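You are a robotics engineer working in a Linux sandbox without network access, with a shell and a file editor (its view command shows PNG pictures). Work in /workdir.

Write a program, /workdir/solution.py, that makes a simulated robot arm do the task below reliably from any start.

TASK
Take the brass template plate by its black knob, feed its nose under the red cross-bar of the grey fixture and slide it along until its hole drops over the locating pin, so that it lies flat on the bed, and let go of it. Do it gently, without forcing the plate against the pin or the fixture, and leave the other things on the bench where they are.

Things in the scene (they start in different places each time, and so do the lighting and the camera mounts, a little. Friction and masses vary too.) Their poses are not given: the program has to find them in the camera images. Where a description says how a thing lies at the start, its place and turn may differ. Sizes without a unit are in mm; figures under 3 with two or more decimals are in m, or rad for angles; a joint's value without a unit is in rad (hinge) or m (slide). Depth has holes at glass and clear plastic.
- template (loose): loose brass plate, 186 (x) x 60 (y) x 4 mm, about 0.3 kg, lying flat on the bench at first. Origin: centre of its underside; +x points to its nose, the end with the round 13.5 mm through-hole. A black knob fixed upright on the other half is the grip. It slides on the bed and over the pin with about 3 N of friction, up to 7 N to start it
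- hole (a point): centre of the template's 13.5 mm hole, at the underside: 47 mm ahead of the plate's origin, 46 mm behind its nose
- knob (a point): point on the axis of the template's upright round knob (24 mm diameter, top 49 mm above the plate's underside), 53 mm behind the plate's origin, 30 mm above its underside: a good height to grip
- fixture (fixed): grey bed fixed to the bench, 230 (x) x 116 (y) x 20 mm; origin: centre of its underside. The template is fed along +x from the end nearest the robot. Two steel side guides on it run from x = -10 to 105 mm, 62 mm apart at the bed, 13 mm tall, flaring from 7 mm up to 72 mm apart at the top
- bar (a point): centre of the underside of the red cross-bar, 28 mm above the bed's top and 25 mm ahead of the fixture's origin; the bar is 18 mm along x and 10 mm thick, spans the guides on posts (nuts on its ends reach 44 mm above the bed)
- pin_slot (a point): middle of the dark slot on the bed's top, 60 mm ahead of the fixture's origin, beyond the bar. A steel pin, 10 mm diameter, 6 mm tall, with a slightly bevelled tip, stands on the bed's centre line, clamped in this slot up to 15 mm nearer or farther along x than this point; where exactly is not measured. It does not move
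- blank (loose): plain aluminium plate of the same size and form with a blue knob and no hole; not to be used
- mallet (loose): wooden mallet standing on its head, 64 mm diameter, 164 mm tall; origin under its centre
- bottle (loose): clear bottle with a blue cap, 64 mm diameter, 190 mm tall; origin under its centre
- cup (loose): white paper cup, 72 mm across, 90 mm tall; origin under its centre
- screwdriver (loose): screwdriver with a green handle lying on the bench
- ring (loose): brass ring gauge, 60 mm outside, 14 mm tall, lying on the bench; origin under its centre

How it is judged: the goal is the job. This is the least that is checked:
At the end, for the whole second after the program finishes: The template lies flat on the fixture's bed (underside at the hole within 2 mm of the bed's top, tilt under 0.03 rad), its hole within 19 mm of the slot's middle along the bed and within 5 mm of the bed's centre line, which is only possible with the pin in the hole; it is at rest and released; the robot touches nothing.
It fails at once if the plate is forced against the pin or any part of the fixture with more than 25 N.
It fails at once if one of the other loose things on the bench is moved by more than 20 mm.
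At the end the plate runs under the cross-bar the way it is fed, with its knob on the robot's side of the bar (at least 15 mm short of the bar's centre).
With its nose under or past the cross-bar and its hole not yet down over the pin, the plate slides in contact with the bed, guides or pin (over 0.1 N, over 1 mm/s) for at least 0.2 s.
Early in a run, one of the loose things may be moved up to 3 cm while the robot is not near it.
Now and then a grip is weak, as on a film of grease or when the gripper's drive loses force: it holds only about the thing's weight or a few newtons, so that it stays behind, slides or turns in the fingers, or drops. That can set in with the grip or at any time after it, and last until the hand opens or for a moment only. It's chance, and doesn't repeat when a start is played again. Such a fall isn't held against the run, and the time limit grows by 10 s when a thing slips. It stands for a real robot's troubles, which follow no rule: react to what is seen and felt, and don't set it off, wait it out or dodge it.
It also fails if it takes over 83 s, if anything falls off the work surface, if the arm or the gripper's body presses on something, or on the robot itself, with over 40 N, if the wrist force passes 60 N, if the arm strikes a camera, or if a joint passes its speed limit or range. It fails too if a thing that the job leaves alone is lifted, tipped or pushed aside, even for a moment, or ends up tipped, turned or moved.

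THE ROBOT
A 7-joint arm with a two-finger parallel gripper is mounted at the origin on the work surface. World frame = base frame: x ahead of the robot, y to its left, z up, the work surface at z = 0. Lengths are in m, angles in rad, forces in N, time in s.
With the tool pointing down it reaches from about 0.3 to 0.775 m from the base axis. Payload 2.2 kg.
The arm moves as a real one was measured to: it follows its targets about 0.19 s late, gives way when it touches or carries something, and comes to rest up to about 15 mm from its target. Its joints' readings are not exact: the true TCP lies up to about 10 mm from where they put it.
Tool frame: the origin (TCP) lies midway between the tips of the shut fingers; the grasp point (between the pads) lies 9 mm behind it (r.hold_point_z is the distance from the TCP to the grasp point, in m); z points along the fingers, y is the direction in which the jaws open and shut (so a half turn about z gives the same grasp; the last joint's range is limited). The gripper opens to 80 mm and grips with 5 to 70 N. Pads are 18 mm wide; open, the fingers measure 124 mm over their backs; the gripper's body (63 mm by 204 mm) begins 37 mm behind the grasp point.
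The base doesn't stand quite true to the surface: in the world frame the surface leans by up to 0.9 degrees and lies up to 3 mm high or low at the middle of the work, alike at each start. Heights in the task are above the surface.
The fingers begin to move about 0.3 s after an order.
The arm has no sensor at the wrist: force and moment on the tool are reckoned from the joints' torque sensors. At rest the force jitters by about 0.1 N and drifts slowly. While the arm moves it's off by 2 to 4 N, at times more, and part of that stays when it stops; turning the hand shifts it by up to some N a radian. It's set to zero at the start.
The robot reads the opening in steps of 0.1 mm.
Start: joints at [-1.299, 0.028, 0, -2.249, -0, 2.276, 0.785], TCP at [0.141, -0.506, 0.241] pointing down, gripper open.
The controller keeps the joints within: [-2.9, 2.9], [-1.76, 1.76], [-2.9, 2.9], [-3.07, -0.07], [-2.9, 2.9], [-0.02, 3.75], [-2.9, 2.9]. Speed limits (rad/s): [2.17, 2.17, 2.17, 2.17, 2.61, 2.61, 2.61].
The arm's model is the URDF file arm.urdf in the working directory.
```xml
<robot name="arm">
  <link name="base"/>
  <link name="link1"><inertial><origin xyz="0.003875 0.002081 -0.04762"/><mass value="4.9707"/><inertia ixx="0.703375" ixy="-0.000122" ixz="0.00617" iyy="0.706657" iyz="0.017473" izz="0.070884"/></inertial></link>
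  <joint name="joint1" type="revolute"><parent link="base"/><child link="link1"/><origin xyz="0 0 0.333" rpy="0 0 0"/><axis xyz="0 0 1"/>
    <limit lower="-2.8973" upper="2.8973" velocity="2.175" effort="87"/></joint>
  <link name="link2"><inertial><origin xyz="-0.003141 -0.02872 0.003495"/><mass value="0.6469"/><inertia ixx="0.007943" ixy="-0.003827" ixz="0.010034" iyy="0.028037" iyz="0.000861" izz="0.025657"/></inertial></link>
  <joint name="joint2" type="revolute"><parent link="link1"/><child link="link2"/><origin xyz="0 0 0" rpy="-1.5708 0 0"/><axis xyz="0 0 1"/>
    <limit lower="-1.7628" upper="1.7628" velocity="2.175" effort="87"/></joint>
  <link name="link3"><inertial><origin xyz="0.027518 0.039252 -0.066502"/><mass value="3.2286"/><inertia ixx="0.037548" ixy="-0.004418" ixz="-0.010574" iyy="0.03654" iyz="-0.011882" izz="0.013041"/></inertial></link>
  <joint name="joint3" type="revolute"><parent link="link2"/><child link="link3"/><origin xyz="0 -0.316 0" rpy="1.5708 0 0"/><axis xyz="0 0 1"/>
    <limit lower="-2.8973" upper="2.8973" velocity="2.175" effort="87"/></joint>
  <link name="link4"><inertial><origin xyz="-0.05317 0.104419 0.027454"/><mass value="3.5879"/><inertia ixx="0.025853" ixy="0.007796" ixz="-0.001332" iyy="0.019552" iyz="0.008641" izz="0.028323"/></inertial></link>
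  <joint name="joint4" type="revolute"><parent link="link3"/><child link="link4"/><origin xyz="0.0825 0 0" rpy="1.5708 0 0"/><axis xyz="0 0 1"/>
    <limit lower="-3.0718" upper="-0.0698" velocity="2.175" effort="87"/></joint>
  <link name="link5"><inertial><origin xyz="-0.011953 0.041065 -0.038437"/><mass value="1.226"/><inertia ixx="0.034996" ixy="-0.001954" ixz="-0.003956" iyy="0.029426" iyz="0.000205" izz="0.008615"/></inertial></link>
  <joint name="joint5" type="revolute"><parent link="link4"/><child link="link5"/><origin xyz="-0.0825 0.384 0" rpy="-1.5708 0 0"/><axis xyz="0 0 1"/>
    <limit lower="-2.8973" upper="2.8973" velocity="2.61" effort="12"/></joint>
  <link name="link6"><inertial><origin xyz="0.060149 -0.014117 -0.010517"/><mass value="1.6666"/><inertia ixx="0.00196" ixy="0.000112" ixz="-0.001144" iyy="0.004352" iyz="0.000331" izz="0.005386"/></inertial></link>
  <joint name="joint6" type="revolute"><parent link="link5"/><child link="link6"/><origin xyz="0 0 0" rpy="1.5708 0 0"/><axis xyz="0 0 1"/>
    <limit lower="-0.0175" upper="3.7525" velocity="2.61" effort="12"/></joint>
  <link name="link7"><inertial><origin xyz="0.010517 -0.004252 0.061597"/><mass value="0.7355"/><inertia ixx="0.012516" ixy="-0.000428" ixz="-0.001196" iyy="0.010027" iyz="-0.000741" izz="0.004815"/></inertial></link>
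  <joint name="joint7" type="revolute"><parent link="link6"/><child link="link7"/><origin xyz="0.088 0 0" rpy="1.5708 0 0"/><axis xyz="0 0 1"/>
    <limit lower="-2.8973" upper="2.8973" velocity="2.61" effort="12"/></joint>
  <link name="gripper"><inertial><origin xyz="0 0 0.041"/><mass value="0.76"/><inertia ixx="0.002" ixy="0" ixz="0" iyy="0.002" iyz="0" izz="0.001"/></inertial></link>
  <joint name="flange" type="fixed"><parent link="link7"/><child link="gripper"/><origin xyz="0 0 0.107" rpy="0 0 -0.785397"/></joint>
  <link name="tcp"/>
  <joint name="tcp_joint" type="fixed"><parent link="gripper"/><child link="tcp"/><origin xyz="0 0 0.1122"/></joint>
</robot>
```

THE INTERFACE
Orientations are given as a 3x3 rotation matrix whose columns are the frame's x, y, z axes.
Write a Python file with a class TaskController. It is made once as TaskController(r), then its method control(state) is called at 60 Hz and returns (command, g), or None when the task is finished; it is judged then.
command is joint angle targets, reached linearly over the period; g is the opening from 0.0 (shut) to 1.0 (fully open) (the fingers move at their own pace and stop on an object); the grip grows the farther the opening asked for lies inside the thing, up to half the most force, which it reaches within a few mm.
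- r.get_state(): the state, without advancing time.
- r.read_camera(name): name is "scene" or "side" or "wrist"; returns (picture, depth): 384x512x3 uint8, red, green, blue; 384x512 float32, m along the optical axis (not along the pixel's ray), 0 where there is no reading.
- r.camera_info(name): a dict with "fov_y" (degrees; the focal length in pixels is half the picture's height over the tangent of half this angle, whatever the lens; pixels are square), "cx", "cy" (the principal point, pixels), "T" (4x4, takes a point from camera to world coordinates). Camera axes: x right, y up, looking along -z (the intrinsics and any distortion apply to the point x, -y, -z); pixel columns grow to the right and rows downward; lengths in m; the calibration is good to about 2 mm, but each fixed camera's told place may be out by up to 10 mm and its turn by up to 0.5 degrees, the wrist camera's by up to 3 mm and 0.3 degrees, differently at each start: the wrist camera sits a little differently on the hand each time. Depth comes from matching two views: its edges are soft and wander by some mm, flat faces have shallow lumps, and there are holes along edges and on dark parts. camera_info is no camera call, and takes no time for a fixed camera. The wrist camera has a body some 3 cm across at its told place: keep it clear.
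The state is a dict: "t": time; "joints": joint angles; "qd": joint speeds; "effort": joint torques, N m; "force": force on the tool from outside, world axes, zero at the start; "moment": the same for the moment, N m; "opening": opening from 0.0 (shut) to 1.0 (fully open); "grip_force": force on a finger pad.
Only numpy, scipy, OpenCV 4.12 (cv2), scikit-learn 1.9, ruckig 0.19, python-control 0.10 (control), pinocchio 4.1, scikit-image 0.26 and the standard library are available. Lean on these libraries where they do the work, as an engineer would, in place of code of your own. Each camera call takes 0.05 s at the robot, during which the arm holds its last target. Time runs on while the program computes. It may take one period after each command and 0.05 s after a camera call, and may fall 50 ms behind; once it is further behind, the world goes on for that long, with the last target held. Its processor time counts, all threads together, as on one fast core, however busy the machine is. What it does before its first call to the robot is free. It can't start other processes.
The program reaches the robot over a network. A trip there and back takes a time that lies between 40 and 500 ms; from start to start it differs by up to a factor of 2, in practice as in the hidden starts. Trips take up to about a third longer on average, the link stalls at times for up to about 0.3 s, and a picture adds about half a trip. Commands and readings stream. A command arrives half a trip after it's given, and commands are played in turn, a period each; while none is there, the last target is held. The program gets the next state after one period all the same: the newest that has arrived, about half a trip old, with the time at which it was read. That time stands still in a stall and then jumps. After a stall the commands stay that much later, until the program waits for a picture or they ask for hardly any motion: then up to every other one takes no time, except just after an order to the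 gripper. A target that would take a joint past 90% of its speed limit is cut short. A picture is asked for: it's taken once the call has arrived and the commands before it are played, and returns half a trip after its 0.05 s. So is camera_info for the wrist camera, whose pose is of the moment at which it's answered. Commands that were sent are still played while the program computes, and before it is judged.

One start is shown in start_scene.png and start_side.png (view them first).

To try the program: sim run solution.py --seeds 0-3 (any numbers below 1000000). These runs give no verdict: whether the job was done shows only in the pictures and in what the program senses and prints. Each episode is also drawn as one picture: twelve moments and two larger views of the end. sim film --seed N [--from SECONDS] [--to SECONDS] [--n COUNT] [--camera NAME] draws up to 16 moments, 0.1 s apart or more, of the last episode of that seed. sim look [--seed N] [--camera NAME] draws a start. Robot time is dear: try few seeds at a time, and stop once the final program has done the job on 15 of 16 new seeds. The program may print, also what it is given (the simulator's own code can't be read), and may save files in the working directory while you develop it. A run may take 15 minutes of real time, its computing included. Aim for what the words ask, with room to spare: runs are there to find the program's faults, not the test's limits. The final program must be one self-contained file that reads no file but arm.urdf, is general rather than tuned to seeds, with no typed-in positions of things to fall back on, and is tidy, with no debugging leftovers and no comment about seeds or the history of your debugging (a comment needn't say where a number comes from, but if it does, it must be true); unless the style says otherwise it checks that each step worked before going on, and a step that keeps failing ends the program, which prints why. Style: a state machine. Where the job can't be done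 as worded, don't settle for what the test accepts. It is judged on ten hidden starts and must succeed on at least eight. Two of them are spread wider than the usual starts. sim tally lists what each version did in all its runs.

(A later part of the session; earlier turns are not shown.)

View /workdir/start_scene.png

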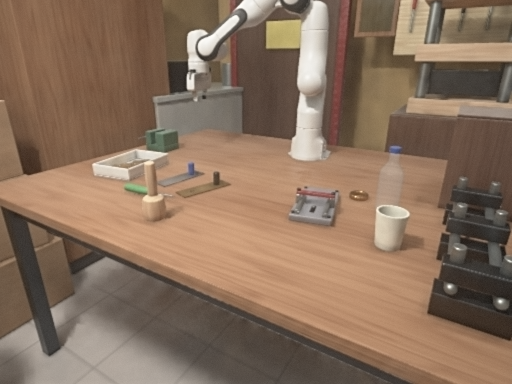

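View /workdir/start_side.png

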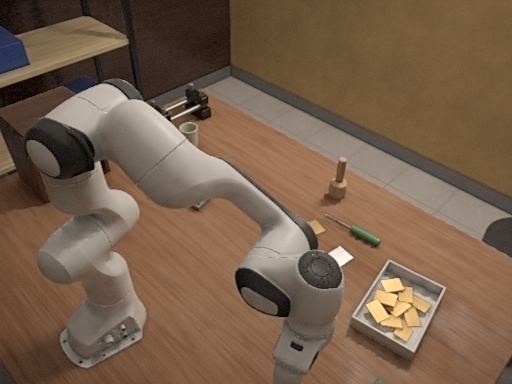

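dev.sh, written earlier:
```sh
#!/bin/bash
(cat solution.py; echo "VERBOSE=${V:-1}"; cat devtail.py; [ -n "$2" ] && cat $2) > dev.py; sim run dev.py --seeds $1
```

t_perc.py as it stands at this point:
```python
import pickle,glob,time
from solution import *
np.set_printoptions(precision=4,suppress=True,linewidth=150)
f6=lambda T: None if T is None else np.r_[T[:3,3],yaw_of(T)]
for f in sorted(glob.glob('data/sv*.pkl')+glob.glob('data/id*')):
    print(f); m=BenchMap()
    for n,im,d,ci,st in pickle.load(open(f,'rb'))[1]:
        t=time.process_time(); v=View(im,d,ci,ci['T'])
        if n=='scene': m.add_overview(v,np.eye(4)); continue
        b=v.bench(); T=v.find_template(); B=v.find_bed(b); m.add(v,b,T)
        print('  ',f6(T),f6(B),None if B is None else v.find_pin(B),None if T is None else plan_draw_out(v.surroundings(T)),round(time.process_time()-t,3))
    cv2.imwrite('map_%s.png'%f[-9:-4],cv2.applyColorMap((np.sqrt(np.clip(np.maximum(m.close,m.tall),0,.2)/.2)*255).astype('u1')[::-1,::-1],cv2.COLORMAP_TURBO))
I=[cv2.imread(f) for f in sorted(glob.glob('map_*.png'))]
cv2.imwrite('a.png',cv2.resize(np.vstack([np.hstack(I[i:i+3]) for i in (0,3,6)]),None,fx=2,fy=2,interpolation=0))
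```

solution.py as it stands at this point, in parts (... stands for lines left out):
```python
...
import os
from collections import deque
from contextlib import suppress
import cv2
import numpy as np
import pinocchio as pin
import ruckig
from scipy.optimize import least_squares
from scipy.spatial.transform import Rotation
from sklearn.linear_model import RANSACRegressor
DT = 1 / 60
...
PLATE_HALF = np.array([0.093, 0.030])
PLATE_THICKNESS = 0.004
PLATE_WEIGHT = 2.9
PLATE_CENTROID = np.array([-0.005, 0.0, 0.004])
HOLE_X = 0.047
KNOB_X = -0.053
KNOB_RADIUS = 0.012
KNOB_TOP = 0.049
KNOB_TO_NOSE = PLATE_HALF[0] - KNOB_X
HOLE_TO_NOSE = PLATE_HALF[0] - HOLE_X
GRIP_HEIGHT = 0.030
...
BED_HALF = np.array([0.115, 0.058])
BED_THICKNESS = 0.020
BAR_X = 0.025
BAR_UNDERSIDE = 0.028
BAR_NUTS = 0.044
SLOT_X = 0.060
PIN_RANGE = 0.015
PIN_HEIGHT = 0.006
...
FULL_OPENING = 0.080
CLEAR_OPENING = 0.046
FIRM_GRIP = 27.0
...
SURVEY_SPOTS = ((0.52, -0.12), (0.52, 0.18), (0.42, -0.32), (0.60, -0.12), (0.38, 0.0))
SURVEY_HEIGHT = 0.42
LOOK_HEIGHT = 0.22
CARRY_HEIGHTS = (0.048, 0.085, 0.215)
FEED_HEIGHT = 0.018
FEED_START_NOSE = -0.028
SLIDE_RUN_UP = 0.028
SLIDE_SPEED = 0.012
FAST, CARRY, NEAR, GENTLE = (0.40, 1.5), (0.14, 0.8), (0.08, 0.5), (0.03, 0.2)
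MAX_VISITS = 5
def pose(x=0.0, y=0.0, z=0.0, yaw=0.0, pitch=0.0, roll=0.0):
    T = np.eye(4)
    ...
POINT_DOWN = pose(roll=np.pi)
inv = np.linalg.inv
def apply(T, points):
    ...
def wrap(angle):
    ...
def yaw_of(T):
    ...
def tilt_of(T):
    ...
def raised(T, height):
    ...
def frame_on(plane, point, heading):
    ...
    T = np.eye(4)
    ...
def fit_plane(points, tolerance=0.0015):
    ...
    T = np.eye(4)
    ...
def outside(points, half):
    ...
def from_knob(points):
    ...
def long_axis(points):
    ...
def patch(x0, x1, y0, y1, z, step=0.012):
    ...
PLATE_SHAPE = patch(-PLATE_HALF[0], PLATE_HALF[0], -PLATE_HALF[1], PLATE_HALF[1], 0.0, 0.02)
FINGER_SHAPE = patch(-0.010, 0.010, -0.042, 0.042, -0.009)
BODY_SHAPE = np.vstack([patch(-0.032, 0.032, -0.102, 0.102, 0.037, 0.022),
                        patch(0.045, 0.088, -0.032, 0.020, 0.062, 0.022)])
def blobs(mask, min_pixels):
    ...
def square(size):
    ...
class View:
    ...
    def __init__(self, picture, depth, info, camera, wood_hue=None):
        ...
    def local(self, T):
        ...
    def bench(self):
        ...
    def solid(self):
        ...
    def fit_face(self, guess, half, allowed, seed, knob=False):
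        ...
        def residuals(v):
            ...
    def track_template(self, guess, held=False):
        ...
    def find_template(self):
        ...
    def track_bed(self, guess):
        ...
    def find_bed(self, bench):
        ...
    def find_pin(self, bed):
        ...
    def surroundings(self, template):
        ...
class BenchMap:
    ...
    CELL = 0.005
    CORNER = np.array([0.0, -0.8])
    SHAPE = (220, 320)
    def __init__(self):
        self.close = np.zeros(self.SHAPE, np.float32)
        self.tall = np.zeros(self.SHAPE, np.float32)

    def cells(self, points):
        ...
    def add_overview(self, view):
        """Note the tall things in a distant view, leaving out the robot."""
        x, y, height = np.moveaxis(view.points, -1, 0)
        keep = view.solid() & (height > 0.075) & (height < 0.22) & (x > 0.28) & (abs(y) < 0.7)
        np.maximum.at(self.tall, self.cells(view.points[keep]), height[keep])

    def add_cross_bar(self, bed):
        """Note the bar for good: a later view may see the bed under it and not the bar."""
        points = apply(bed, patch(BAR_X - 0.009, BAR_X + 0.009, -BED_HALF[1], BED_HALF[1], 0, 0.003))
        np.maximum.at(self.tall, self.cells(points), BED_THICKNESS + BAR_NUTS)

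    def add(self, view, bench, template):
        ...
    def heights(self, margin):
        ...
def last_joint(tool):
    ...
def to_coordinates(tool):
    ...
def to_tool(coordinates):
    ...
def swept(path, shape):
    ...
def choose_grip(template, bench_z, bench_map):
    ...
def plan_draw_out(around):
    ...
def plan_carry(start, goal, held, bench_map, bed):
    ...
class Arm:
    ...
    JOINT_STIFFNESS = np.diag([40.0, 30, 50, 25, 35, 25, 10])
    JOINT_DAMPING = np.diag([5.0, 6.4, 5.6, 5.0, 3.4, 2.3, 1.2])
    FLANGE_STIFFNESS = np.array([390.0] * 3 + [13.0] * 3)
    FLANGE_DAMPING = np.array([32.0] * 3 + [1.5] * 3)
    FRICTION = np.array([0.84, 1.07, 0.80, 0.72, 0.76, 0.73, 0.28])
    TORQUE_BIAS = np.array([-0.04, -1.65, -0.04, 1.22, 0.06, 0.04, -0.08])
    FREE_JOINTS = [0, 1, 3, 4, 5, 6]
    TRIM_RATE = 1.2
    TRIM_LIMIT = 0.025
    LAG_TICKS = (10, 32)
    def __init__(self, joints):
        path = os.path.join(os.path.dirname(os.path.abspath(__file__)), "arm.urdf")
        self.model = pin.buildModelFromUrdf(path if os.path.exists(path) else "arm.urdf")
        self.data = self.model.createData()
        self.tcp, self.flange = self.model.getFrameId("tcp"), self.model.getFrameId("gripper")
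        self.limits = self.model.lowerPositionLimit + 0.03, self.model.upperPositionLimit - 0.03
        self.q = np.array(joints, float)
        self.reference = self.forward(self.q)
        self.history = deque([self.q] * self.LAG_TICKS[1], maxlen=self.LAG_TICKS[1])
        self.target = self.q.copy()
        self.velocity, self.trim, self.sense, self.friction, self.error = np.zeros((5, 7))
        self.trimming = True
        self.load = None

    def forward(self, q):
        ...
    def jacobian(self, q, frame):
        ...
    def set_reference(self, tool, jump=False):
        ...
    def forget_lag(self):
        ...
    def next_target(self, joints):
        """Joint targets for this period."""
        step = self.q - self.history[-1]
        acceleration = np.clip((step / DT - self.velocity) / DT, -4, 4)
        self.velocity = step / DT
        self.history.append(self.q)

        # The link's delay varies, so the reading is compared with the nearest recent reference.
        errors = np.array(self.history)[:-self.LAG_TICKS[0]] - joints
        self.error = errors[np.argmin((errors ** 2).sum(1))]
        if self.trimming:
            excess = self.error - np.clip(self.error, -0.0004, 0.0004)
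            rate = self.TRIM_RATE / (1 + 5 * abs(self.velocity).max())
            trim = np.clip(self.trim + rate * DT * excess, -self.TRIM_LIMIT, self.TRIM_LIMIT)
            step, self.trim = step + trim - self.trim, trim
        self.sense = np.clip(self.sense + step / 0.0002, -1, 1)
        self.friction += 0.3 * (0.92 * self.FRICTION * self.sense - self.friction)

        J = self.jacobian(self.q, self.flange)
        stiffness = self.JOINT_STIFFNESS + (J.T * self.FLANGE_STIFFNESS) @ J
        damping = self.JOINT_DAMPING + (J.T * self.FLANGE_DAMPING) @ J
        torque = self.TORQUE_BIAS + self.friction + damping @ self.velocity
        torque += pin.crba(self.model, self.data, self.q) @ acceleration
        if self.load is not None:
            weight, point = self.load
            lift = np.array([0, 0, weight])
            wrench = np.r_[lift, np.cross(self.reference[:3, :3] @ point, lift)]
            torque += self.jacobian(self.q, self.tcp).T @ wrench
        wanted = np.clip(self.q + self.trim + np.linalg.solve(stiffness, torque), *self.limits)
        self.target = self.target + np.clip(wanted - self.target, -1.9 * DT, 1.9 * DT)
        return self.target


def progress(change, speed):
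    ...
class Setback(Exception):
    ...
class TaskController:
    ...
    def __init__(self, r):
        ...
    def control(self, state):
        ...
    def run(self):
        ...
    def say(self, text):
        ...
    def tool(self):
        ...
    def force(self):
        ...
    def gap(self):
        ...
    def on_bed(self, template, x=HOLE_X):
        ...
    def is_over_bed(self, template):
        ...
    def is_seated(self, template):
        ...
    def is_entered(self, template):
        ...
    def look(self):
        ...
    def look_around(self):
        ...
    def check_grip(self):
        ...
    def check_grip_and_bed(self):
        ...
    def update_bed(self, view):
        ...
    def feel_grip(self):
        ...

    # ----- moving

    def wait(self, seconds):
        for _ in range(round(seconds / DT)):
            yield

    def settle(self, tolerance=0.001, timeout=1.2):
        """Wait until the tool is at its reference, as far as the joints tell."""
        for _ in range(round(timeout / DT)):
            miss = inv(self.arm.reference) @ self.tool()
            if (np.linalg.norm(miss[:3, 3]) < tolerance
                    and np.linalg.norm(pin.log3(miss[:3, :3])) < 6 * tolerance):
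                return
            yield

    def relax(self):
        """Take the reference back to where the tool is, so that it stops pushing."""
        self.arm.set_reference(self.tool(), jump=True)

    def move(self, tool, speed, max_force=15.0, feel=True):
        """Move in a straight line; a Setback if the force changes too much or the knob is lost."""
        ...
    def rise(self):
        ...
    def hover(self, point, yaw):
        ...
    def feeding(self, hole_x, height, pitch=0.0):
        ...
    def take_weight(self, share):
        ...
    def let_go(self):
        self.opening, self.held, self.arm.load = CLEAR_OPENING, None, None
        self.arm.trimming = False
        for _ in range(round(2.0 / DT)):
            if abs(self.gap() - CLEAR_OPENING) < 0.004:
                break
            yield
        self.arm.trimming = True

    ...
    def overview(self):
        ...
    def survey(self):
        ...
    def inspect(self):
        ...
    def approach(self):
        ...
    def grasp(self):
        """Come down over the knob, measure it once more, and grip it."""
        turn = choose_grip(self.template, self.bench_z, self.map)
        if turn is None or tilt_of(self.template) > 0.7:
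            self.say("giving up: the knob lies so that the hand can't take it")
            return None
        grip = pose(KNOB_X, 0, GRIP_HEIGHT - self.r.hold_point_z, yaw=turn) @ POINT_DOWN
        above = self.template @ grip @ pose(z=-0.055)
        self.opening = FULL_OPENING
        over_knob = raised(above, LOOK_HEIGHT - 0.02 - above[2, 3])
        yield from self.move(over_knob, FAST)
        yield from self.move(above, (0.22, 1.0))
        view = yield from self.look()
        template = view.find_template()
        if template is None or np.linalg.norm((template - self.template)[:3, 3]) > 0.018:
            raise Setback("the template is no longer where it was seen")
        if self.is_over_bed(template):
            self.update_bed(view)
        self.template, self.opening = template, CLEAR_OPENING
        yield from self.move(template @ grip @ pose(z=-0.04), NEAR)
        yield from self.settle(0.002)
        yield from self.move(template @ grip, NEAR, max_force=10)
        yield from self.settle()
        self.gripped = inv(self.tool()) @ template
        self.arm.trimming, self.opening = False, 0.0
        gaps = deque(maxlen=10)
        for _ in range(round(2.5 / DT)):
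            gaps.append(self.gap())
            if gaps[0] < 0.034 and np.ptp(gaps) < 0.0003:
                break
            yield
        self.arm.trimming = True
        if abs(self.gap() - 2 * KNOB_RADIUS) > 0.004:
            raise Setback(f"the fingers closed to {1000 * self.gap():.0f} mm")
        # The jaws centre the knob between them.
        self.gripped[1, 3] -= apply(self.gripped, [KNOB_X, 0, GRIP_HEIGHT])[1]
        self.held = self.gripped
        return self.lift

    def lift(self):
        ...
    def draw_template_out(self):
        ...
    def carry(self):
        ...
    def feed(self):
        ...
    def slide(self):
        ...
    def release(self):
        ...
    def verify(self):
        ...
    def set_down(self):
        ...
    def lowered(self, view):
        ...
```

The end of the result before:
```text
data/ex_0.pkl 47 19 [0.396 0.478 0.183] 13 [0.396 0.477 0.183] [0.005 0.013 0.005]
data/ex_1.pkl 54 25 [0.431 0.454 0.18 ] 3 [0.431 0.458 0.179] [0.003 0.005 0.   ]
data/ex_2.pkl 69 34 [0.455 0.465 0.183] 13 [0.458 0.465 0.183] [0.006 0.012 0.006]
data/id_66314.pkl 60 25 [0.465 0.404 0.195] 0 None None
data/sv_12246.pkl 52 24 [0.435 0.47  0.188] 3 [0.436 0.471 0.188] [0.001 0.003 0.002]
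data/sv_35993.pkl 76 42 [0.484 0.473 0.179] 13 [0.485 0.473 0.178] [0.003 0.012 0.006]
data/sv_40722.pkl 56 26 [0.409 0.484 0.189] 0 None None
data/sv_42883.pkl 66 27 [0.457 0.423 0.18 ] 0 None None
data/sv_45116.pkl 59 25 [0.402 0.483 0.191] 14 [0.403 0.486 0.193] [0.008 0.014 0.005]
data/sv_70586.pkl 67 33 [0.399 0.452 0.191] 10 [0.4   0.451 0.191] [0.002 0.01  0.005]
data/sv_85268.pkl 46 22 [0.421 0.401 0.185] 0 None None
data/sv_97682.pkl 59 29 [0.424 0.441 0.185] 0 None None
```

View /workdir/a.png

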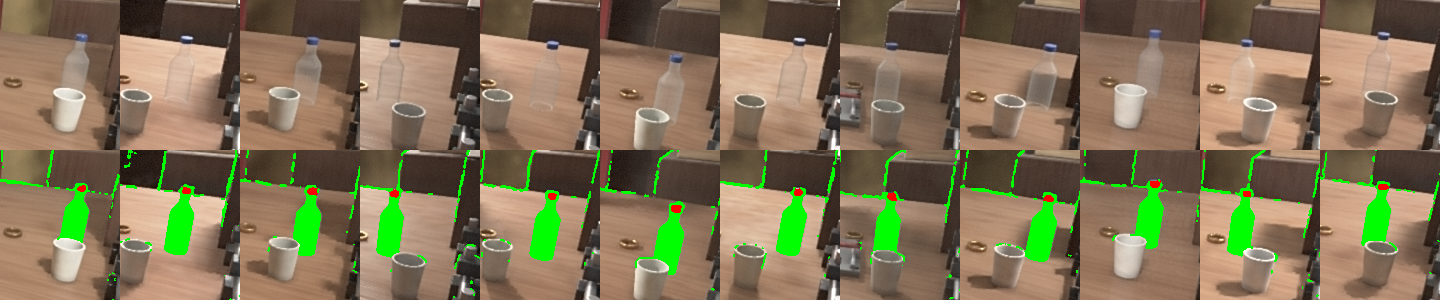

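```bash
cd /workdir; python - <<'EOF'
s=open('solution.py').read()
def rep(a,b):
    global s
    assert s.count(a)==1,(s.count(a),a); s=s.replace(a,b)
rep('''        np.maximum.at(self.tall, self.cells(view.points[keep]), height[keep])
''','''        np.maximum.at(self.tall, self.cells(view.points[keep]), height[keep])
        # The clear bottle is a hole in the depth; it stands under its cap, and is wider.
        glass = cv2.morphologyEx((~view.valid).astype(np.uint8), cv2.MORPH_OPEN, square(7))
        for cap in blobs(keep & (height > 0.15) & (cv2.dilate(glass, square(21)) > 0), 6):
            centre = np.median(view.points[cap], axis=0)
            row, col = self.cells(centre)
            cv2.circle(self.tall, (int(col), int(row)), round(0.045 / self.CELL), centre[2] + 0.005, -1)
''')
rep('''        self.close = np.zeros(self.SHAPE, np.float32)
''','''        self.close = np.full(self.SHAPE, PLATE_THICKNESS, np.float32)  # unseen is not bare
''')
a=s.index("        gaps = deque(maxlen=10)"); b=s.index("        self.arm.trimming = True\n        if abs(self.gap() - 2")
s=s[:a]+'''        yield from self.wait_for(lambda: min(self.grip_forces) > FIRM_GRIP
                                 or self.gap() < KNOB_RADIUS, timeout=2.0)
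'''+s[b:]
rep('''        for _ in range(round(2.0 / DT)):
            if abs(self.gap() - CLEAR_OPENING) < 0.004:
                break
            yield
''','''        yield from self.wait_for(lambda: abs(self.gap() - CLEAR_OPENING) < 0.004, timeout=2.5)
''')
a=s.index("    def settle("); b=s.index("    def relax(")
s=s[:a]+'''    def wait_for(self, condition, timeout):
        for _ in range(round(timeout / DT)):
            if condition():
                return
            yield

    def settle(self, tolerance=0.001):
        """Wait until the tool is at its reference, as far as the joints tell."""
        def arrived():
            miss = inv(self.arm.reference) @ self.tool()
            return (np.linalg.norm(miss[:3, 3]) < tolerance
                    and np.linalg.norm(pin.log3(miss[:3, :3])) < 6 * tolerance)

        yield from self.wait_for(arrived, timeout=1.2)

'''+s[b:]
rep("self.velocity, self.trim, self.sense, self.friction, self.error = np.zeros((5, 7))","self.velocity, self.trim, self.sense, self.friction = np.zeros((4, 7))")
s=s.replace("self.error","error")
open('solution.py','w').write(s)
EOF
sed -i 's/add_overview(v,np.eye(4))/add_overview(v)/' t_perc.py; python t_perc.py >/dev/null; rm map_*.png
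V=0 ./dev.sh 100-107
```

View /workdir/a.png

```text
seed 100: ran (49.43 s, 0.68 s of it while the program computed)
  peaks (forces smoothed over 0.04 s; joint_speed as a share of its limit): {'wrist_N': 4.52, 'joint_speed': 0.52}
  printed:
    [  0.1 s] overview
    [  0.4 s] survey
    [  5.0 s] inspect
    [  6.8 s] approach
    [  9.3 s] grasp
       turn 0.0 [ 442.9 -264.4    6.8  -22.7    4.5  271.9]
    [ 15.6 s] lift
    [ 17.1 s] carry
       carry [ 391.1 -274.5   28.1  274. ] [ 426.2  280.9   23.9 -204.9] (0.215, array([ 341.1, -214.5,   28.1,  -61.2]))
    [ 31.6 s] feed
    [ 38.2 s] slide
    [ 44.8 s] release
    [ 45.5 s] verify
    [ 47.9 s] done: the hole is 1.4 mm along and -0.0 mm across from the pin, -0.2 mm above the bed; tilt 0.003 rad
    log 71241
seed 101: ran (42.43 s, 0.57 s of it while the program computed)
  peaks (forces smoothed over 0.04 s; joint_speed as a share of its limit): {'wrist_N': 5.14, 'joint_speed': 0.68}
  printed:
    [  0.1 s] overview
    [  0.5 s] survey
    [  3.1 s] inspect
    [  5.3 s] approach
    [  8.4 s] grasp
       turn 0.0 [ 463.5 -179.4    6.8   16.2    8.6 2955.9]
    [ 14.1 s] lift
    [ 15.7 s] carry
       carry [ 513.2 -185.4   28.1 2960.8] [380.2  53.2  21.9 116.9] (0.048, array([ 413.2, -245.4,   28.1, 1965.4]))
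    [ 24.4 s] feed
    [ 31.1 s] slide
    [ 37.5 s] release
    [ 38.3 s] verify
    [ 40.9 s] done: the hole is 1.0 mm along and -0.5 mm across from the pin, -0.1 mm above the bed; tilt 0.001 rad
    log 73193
seed 102: ran (39.7 s, 0.59 s of it while the program computed)
  peaks (forces smoothed over 0.04 s; joint_speed as a share of its limit): {'wrist_N': 4.47, 'joint_speed': 0.37}
  printed:
    [  0.1 s] overview
    [  0.3 s] survey
    [  2.8 s] inspect
    [  4.9 s] approach
    [  7.1 s] grasp
       turn 0.0 [  467.   -243.      2.9   -10.6   -21.3 -1219.7]
    [ 13.6 s] lift
    [ 15.1 s] carry
       carry [  448.8  -187.7    24.3 -1215.1] [364.6 170.1  20.9 -46.6] (0.085, array([  448.8,  -187.7,    24.3, -1215.1]))
    [ 22.4 s] feed
    [ 28.9 s] slide
    [ 35.1 s] release
    [ 35.8 s] verify
    [ 38.2 s] done: the hole is 1.3 mm along and 0.1 mm across from the pin, -0.1 mm above the bed; tilt 0.003 rad
    log 57615
seed 103: ran (42.24 s, 0.65 s of it while the program computed)
  peaks (forces smoothed over 0.04 s; joint_speed as a share of its limit): {'wrist_N': 4.12, 'joint_speed': 0.41}
  printed:
    [  0.1 s] overview
    [  0.4 s] survey
    [  4.9 s] inspect
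    [  6.7 s] approach
    [  9.0 s] grasp
       turn 0.0 [ 485.3 -232.6    6.2  -21.1    3.   229.6]
    [ 15.3 s] lift
    [ 16.7 s] carry
       carry [ 432.7 -240.7   27.6  233.8] [380.9 156.5  25.1 228.1] (0.085, array([380.9, 156.5,  25.1, 228.1]))
    [ 24.6 s] feed
    [ 31.3 s] slide
    [ 37.6 s] release
    [ 38.3 s] verify
    [ 40.7 s] done: the hole is 1.9 mm along and -0.4 mm across from the pin, -0.2 mm above the bed; tilt 0.000 rad
    log 44862
seed 104: ran (41.33 s, 0.75 s of it while the program computed)
  peaks (forces smoothed over 0.04 s; joint_speed as a share of its limit): {'wrist_N': 4.27, 'joint_speed': 0.55}
  printed:
    [  0.1 s] overview
    [  0.3 s] survey
    [  4.7 s] inspect
    [  6.5 s] approach
    [  8.9 s] grasp
       turn 0.30000000000000004 [  563.3   -60.5     6.2    14.7    -9.6 -2243.9]
    [ 15.2 s] lift
    [ 16.6 s] carry
       carry [  594.    -14.9    27.6 -1939.4] [442.8 271.4  24.  164.1] (0.048, array([ 418.4,  188.2,   25.8, -466.9]))
    [ 24.2 s] feed
    [ 30.2 s] slide
    [ 36.5 s] release
    [ 37.2 s] verify
    [ 39.8 s] done: the hole is 1.6 mm along and 0.7 mm across from the pin, -0.1 mm above the bed; tilt 0.003 rad
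    log 41396
seed 105: ran (41.21 s, 0.66 s of it while the program computed)
  peaks (forces smoothed over 0.04 s; joint_speed as a share of its limit): {'wrist_N': 4.71, 'joint_speed': 0.74}
  printed:
    [  0.1 s] overview
    [  0.5 s] survey
    [  3.2 s] inspect
    [  5.3 s] approach
    [  7.3 s] grasp
       turn 0.0 [ 586.6 -147.5    5.8  -14.9   11.7  980.9]
    [ 13.4 s] lift
    [ 14.9 s] carry
       carry [ 555.  -188.6   27.2  986.2] [411.  122.9  23.5  29.5] (0.048, array([433. , -92.8,  25.3, 316.5]))
    [ 22.7 s] feed
    [ 29.8 s] slide
    [ 36.3 s] release
    [ 37.1 s] verify
    [ 39.6 s] done: the hole is 2.2 mm along and 0.4 mm across from the pin, -0.2 mm above the bed; tilt 0.002 rad
    log 23164
seed 106: ran (43.92 s, 0.67 s of it while the program computed)
  peaks (forces smoothed over 0.04 s; joint_speed as a share of its limit): {'wrist_N': 4.73, 'joint_speed': 0.66}
  printed:
    [  0.1 s] overview
    [  0.5 s] survey
    [  3.2 s] inspect
    [  5.6 s] approach
    [  7.8 s] grasp
       turn 0.0 [ 499.3 -297.9    7.3   -9.7   17.9 1029.8]
    [ 14.3 s] lift
    [ 15.8 s] carry
       carry [ 471.6 -340.3   28.7 1037.8] [402.2 101.5  24.8  23.6] (0.048, array([ 311.6, -280.3,   28.7, 1037.8]))
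    [ 25.1 s] feed
    [ 32.3 s] slide
    [ 38.9 s] release
    [ 39.8 s] verify
    [ 42.4 s] done: the hole is 1.4 mm along and 1.1 mm across from the pin, -0.2 mm above the bed; tilt 0.001 rad
    log 4072
seed 107: ran (41.44 s, 0.68 s of it while the program computed)
  peaks (forces smoothed over 0.04 s; joint_speed as a share of its limit): {'wrist_N': 4.77, 'joint_speed': 0.45}
  printed:
    [  0.1 s] overview
    [  0.4 s] survey
    [  2.9 s] inspect
    [  5.2 s] approach
    [  7.9 s] grasp
       turn 0.0 [  638.2  -189.5     2.9    18.2   -19.  -2119. ]
    [ 14.2 s] lift
    [ 15.7 s] carry
       carry [  664.1  -138.9    24.2 -2116.1] [394.9 126.7  21.7 192.8] (0.048, array([ 429.5,  -66.1,   22.9, -499.8]))
    [ 24.0 s] feed
    [ 30.5 s] slide
    [ 36.8 s] release
    [ 37.5 s] verify
    [ 39.9 s] done: the hole is 1.3 mm along and 0.9 mm across from the pin, -0.1 mm above the bed; tilt 0.004 rad
    log 47946
seed 100 drawn, picture: /workdir/pics/film_30_100.png
seed 101 drawn, picture: /workdir/pics/film_30_101.png
seed 102 drawn, picture: /workdir/pics/film_30_102.png
seed 103 drawn, picture: /workdir/pics/film_30_103.png
seed 104 drawn, picture: /workdir/pics/film_30_104.png
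seed 105 drawn, picture: /workdir/pics/film_30_105.png
seed 106 drawn, picture: /workdir/pics/film_30_106.png
seed 107 drawn, picture: /workdir/pics/film_30_107.png
8 run
```

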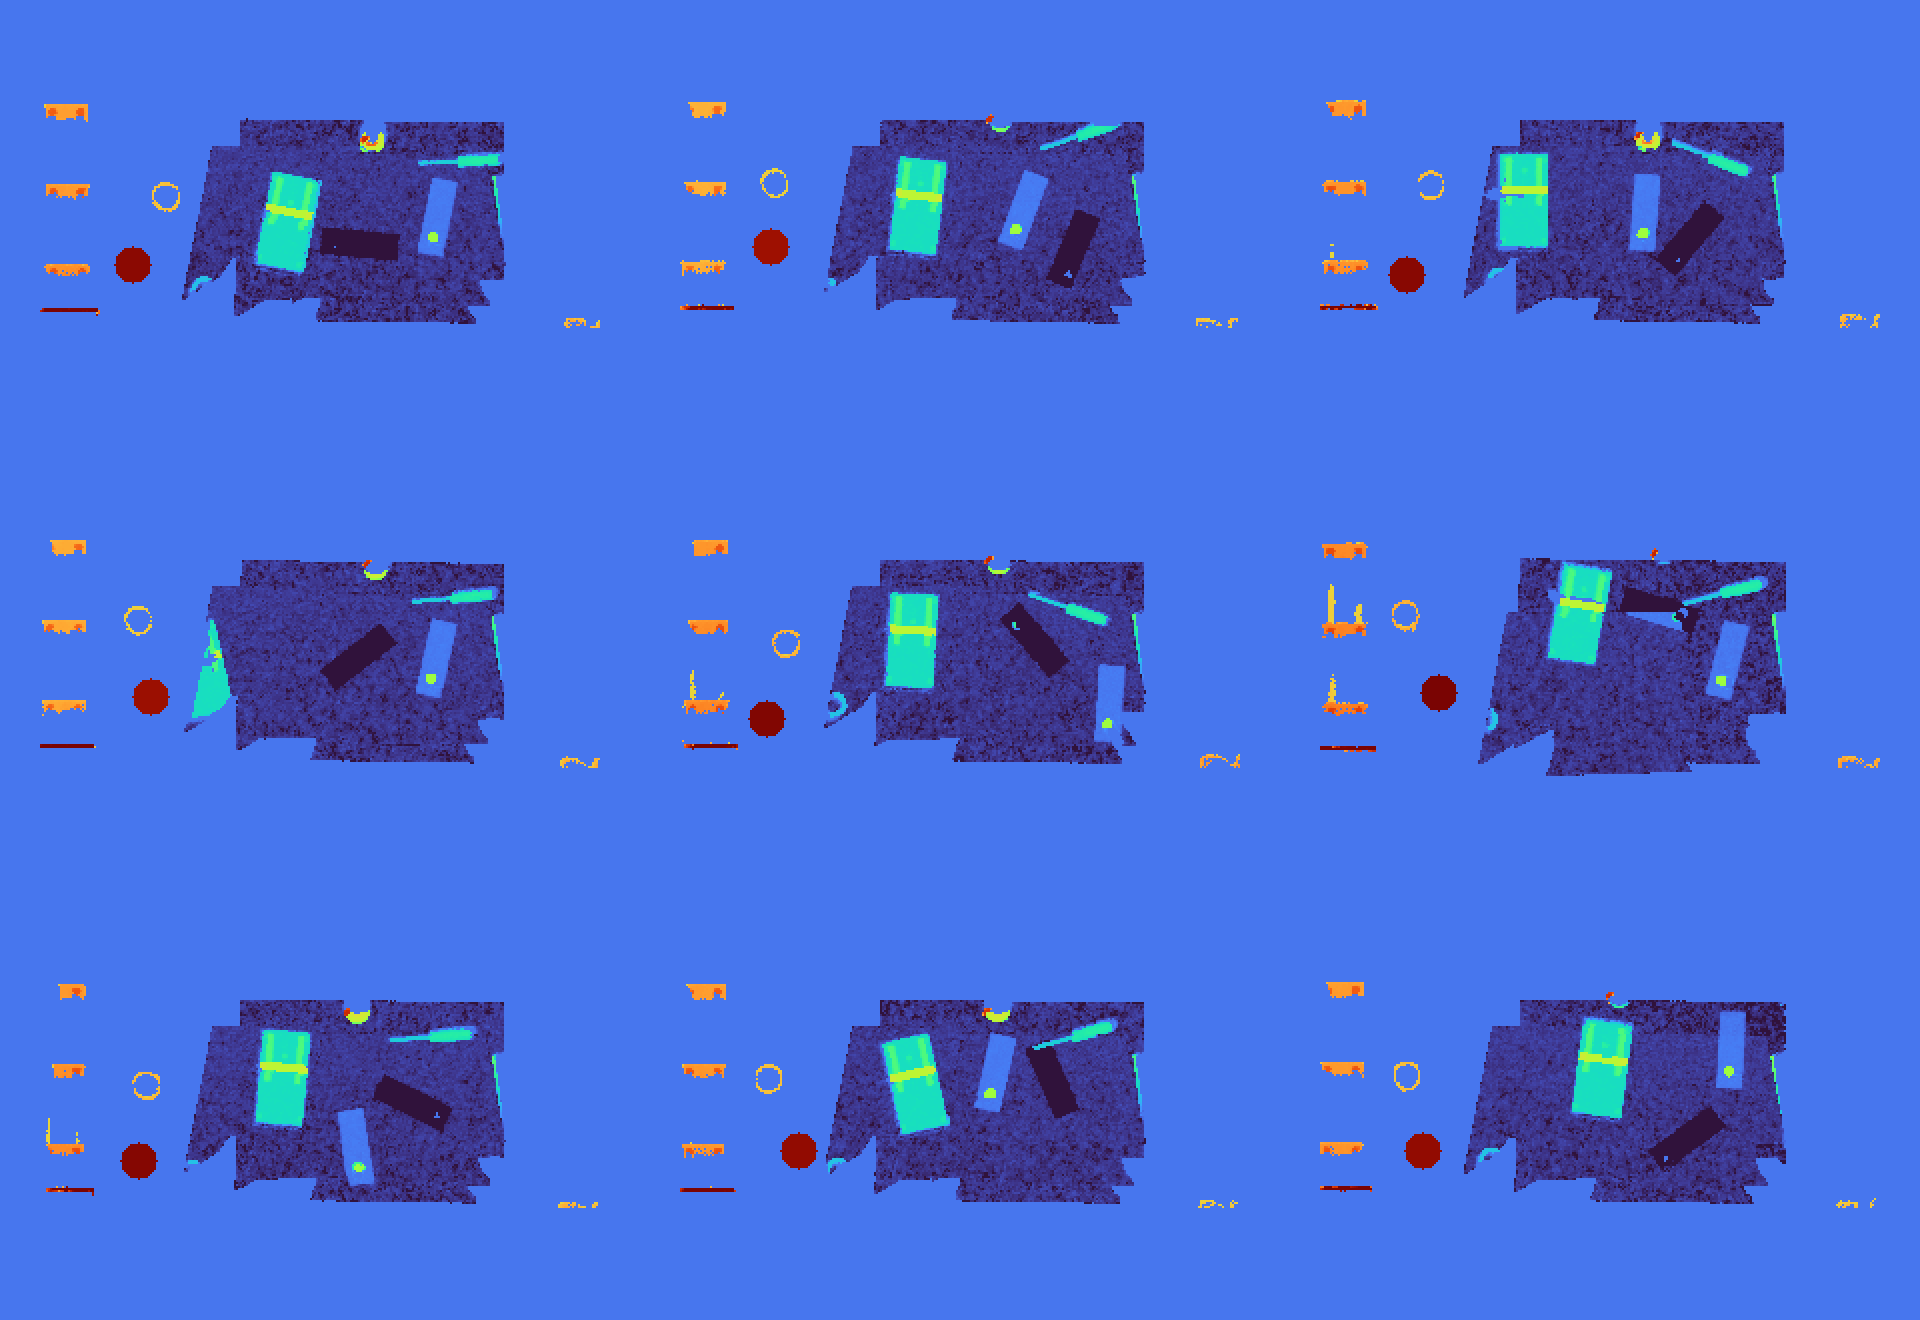

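View /workdir/pics/film_30_100.png

```bash
cd /workdir; cat > remap.py <<'EOF'
import pickle,sys
from solution import *
np.set_printoptions(precision=3,suppress=True,linewidth=170)
I=[]
for n in sys.argv[1:]:
    log,P,marks=pickle.load(open(f'data/run_{n}.pkl','rb'))
    m=BenchMap(); m.add_overview(View(*P[0])); T=None
    for a in P[1:marks[0][0]-1]:
        v=View(*a); t=v.find_template(); T=T if t is None else t; m.add(v,v.bench(),T)
    im=cv2.applyColorMap((np.sqrt(np.clip(np.maximum(m.close,m.tall),0,.2)/.2)*255).astype('u1'),cv2.COLORMAP_TURBO)
    im=cv2.resize(im,None,fx=4,fy=4,interpolation=0)
    px=lambda p:np.int32(((p[:,:2]-m.CORNER)/m.CELL*4)[:,::-1])
    rect=lambda x,y:np.array([[x,y,0],[-x,y,0],[-x,-y,0],[x,-y,0]])
    for l in log[::25]:
        if l[7] is not None and l[5] in('carry','feed','slide'):
            cv2.polylines(im,[px(apply(l[2]@l[7],rect(.093,.03)))],True,(0,255,255),1)
            if l[5]!='carry': cv2.polylines(im,[px(apply(l[2],rect(.032,.102)))],True,(255,255,255),1)
    I.append(im[160:700,240:1100][::-1,::-1])
if len(I)%2: I.append(I[0]*0)
cv2.imwrite('a.png',np.vstack([np.hstack(I[i:i+2]) for i in range(0,len(I),2)]))
EOF
python remap.py 71241 57615 44862 41396 73193 47946
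```

View /workdir/a.png

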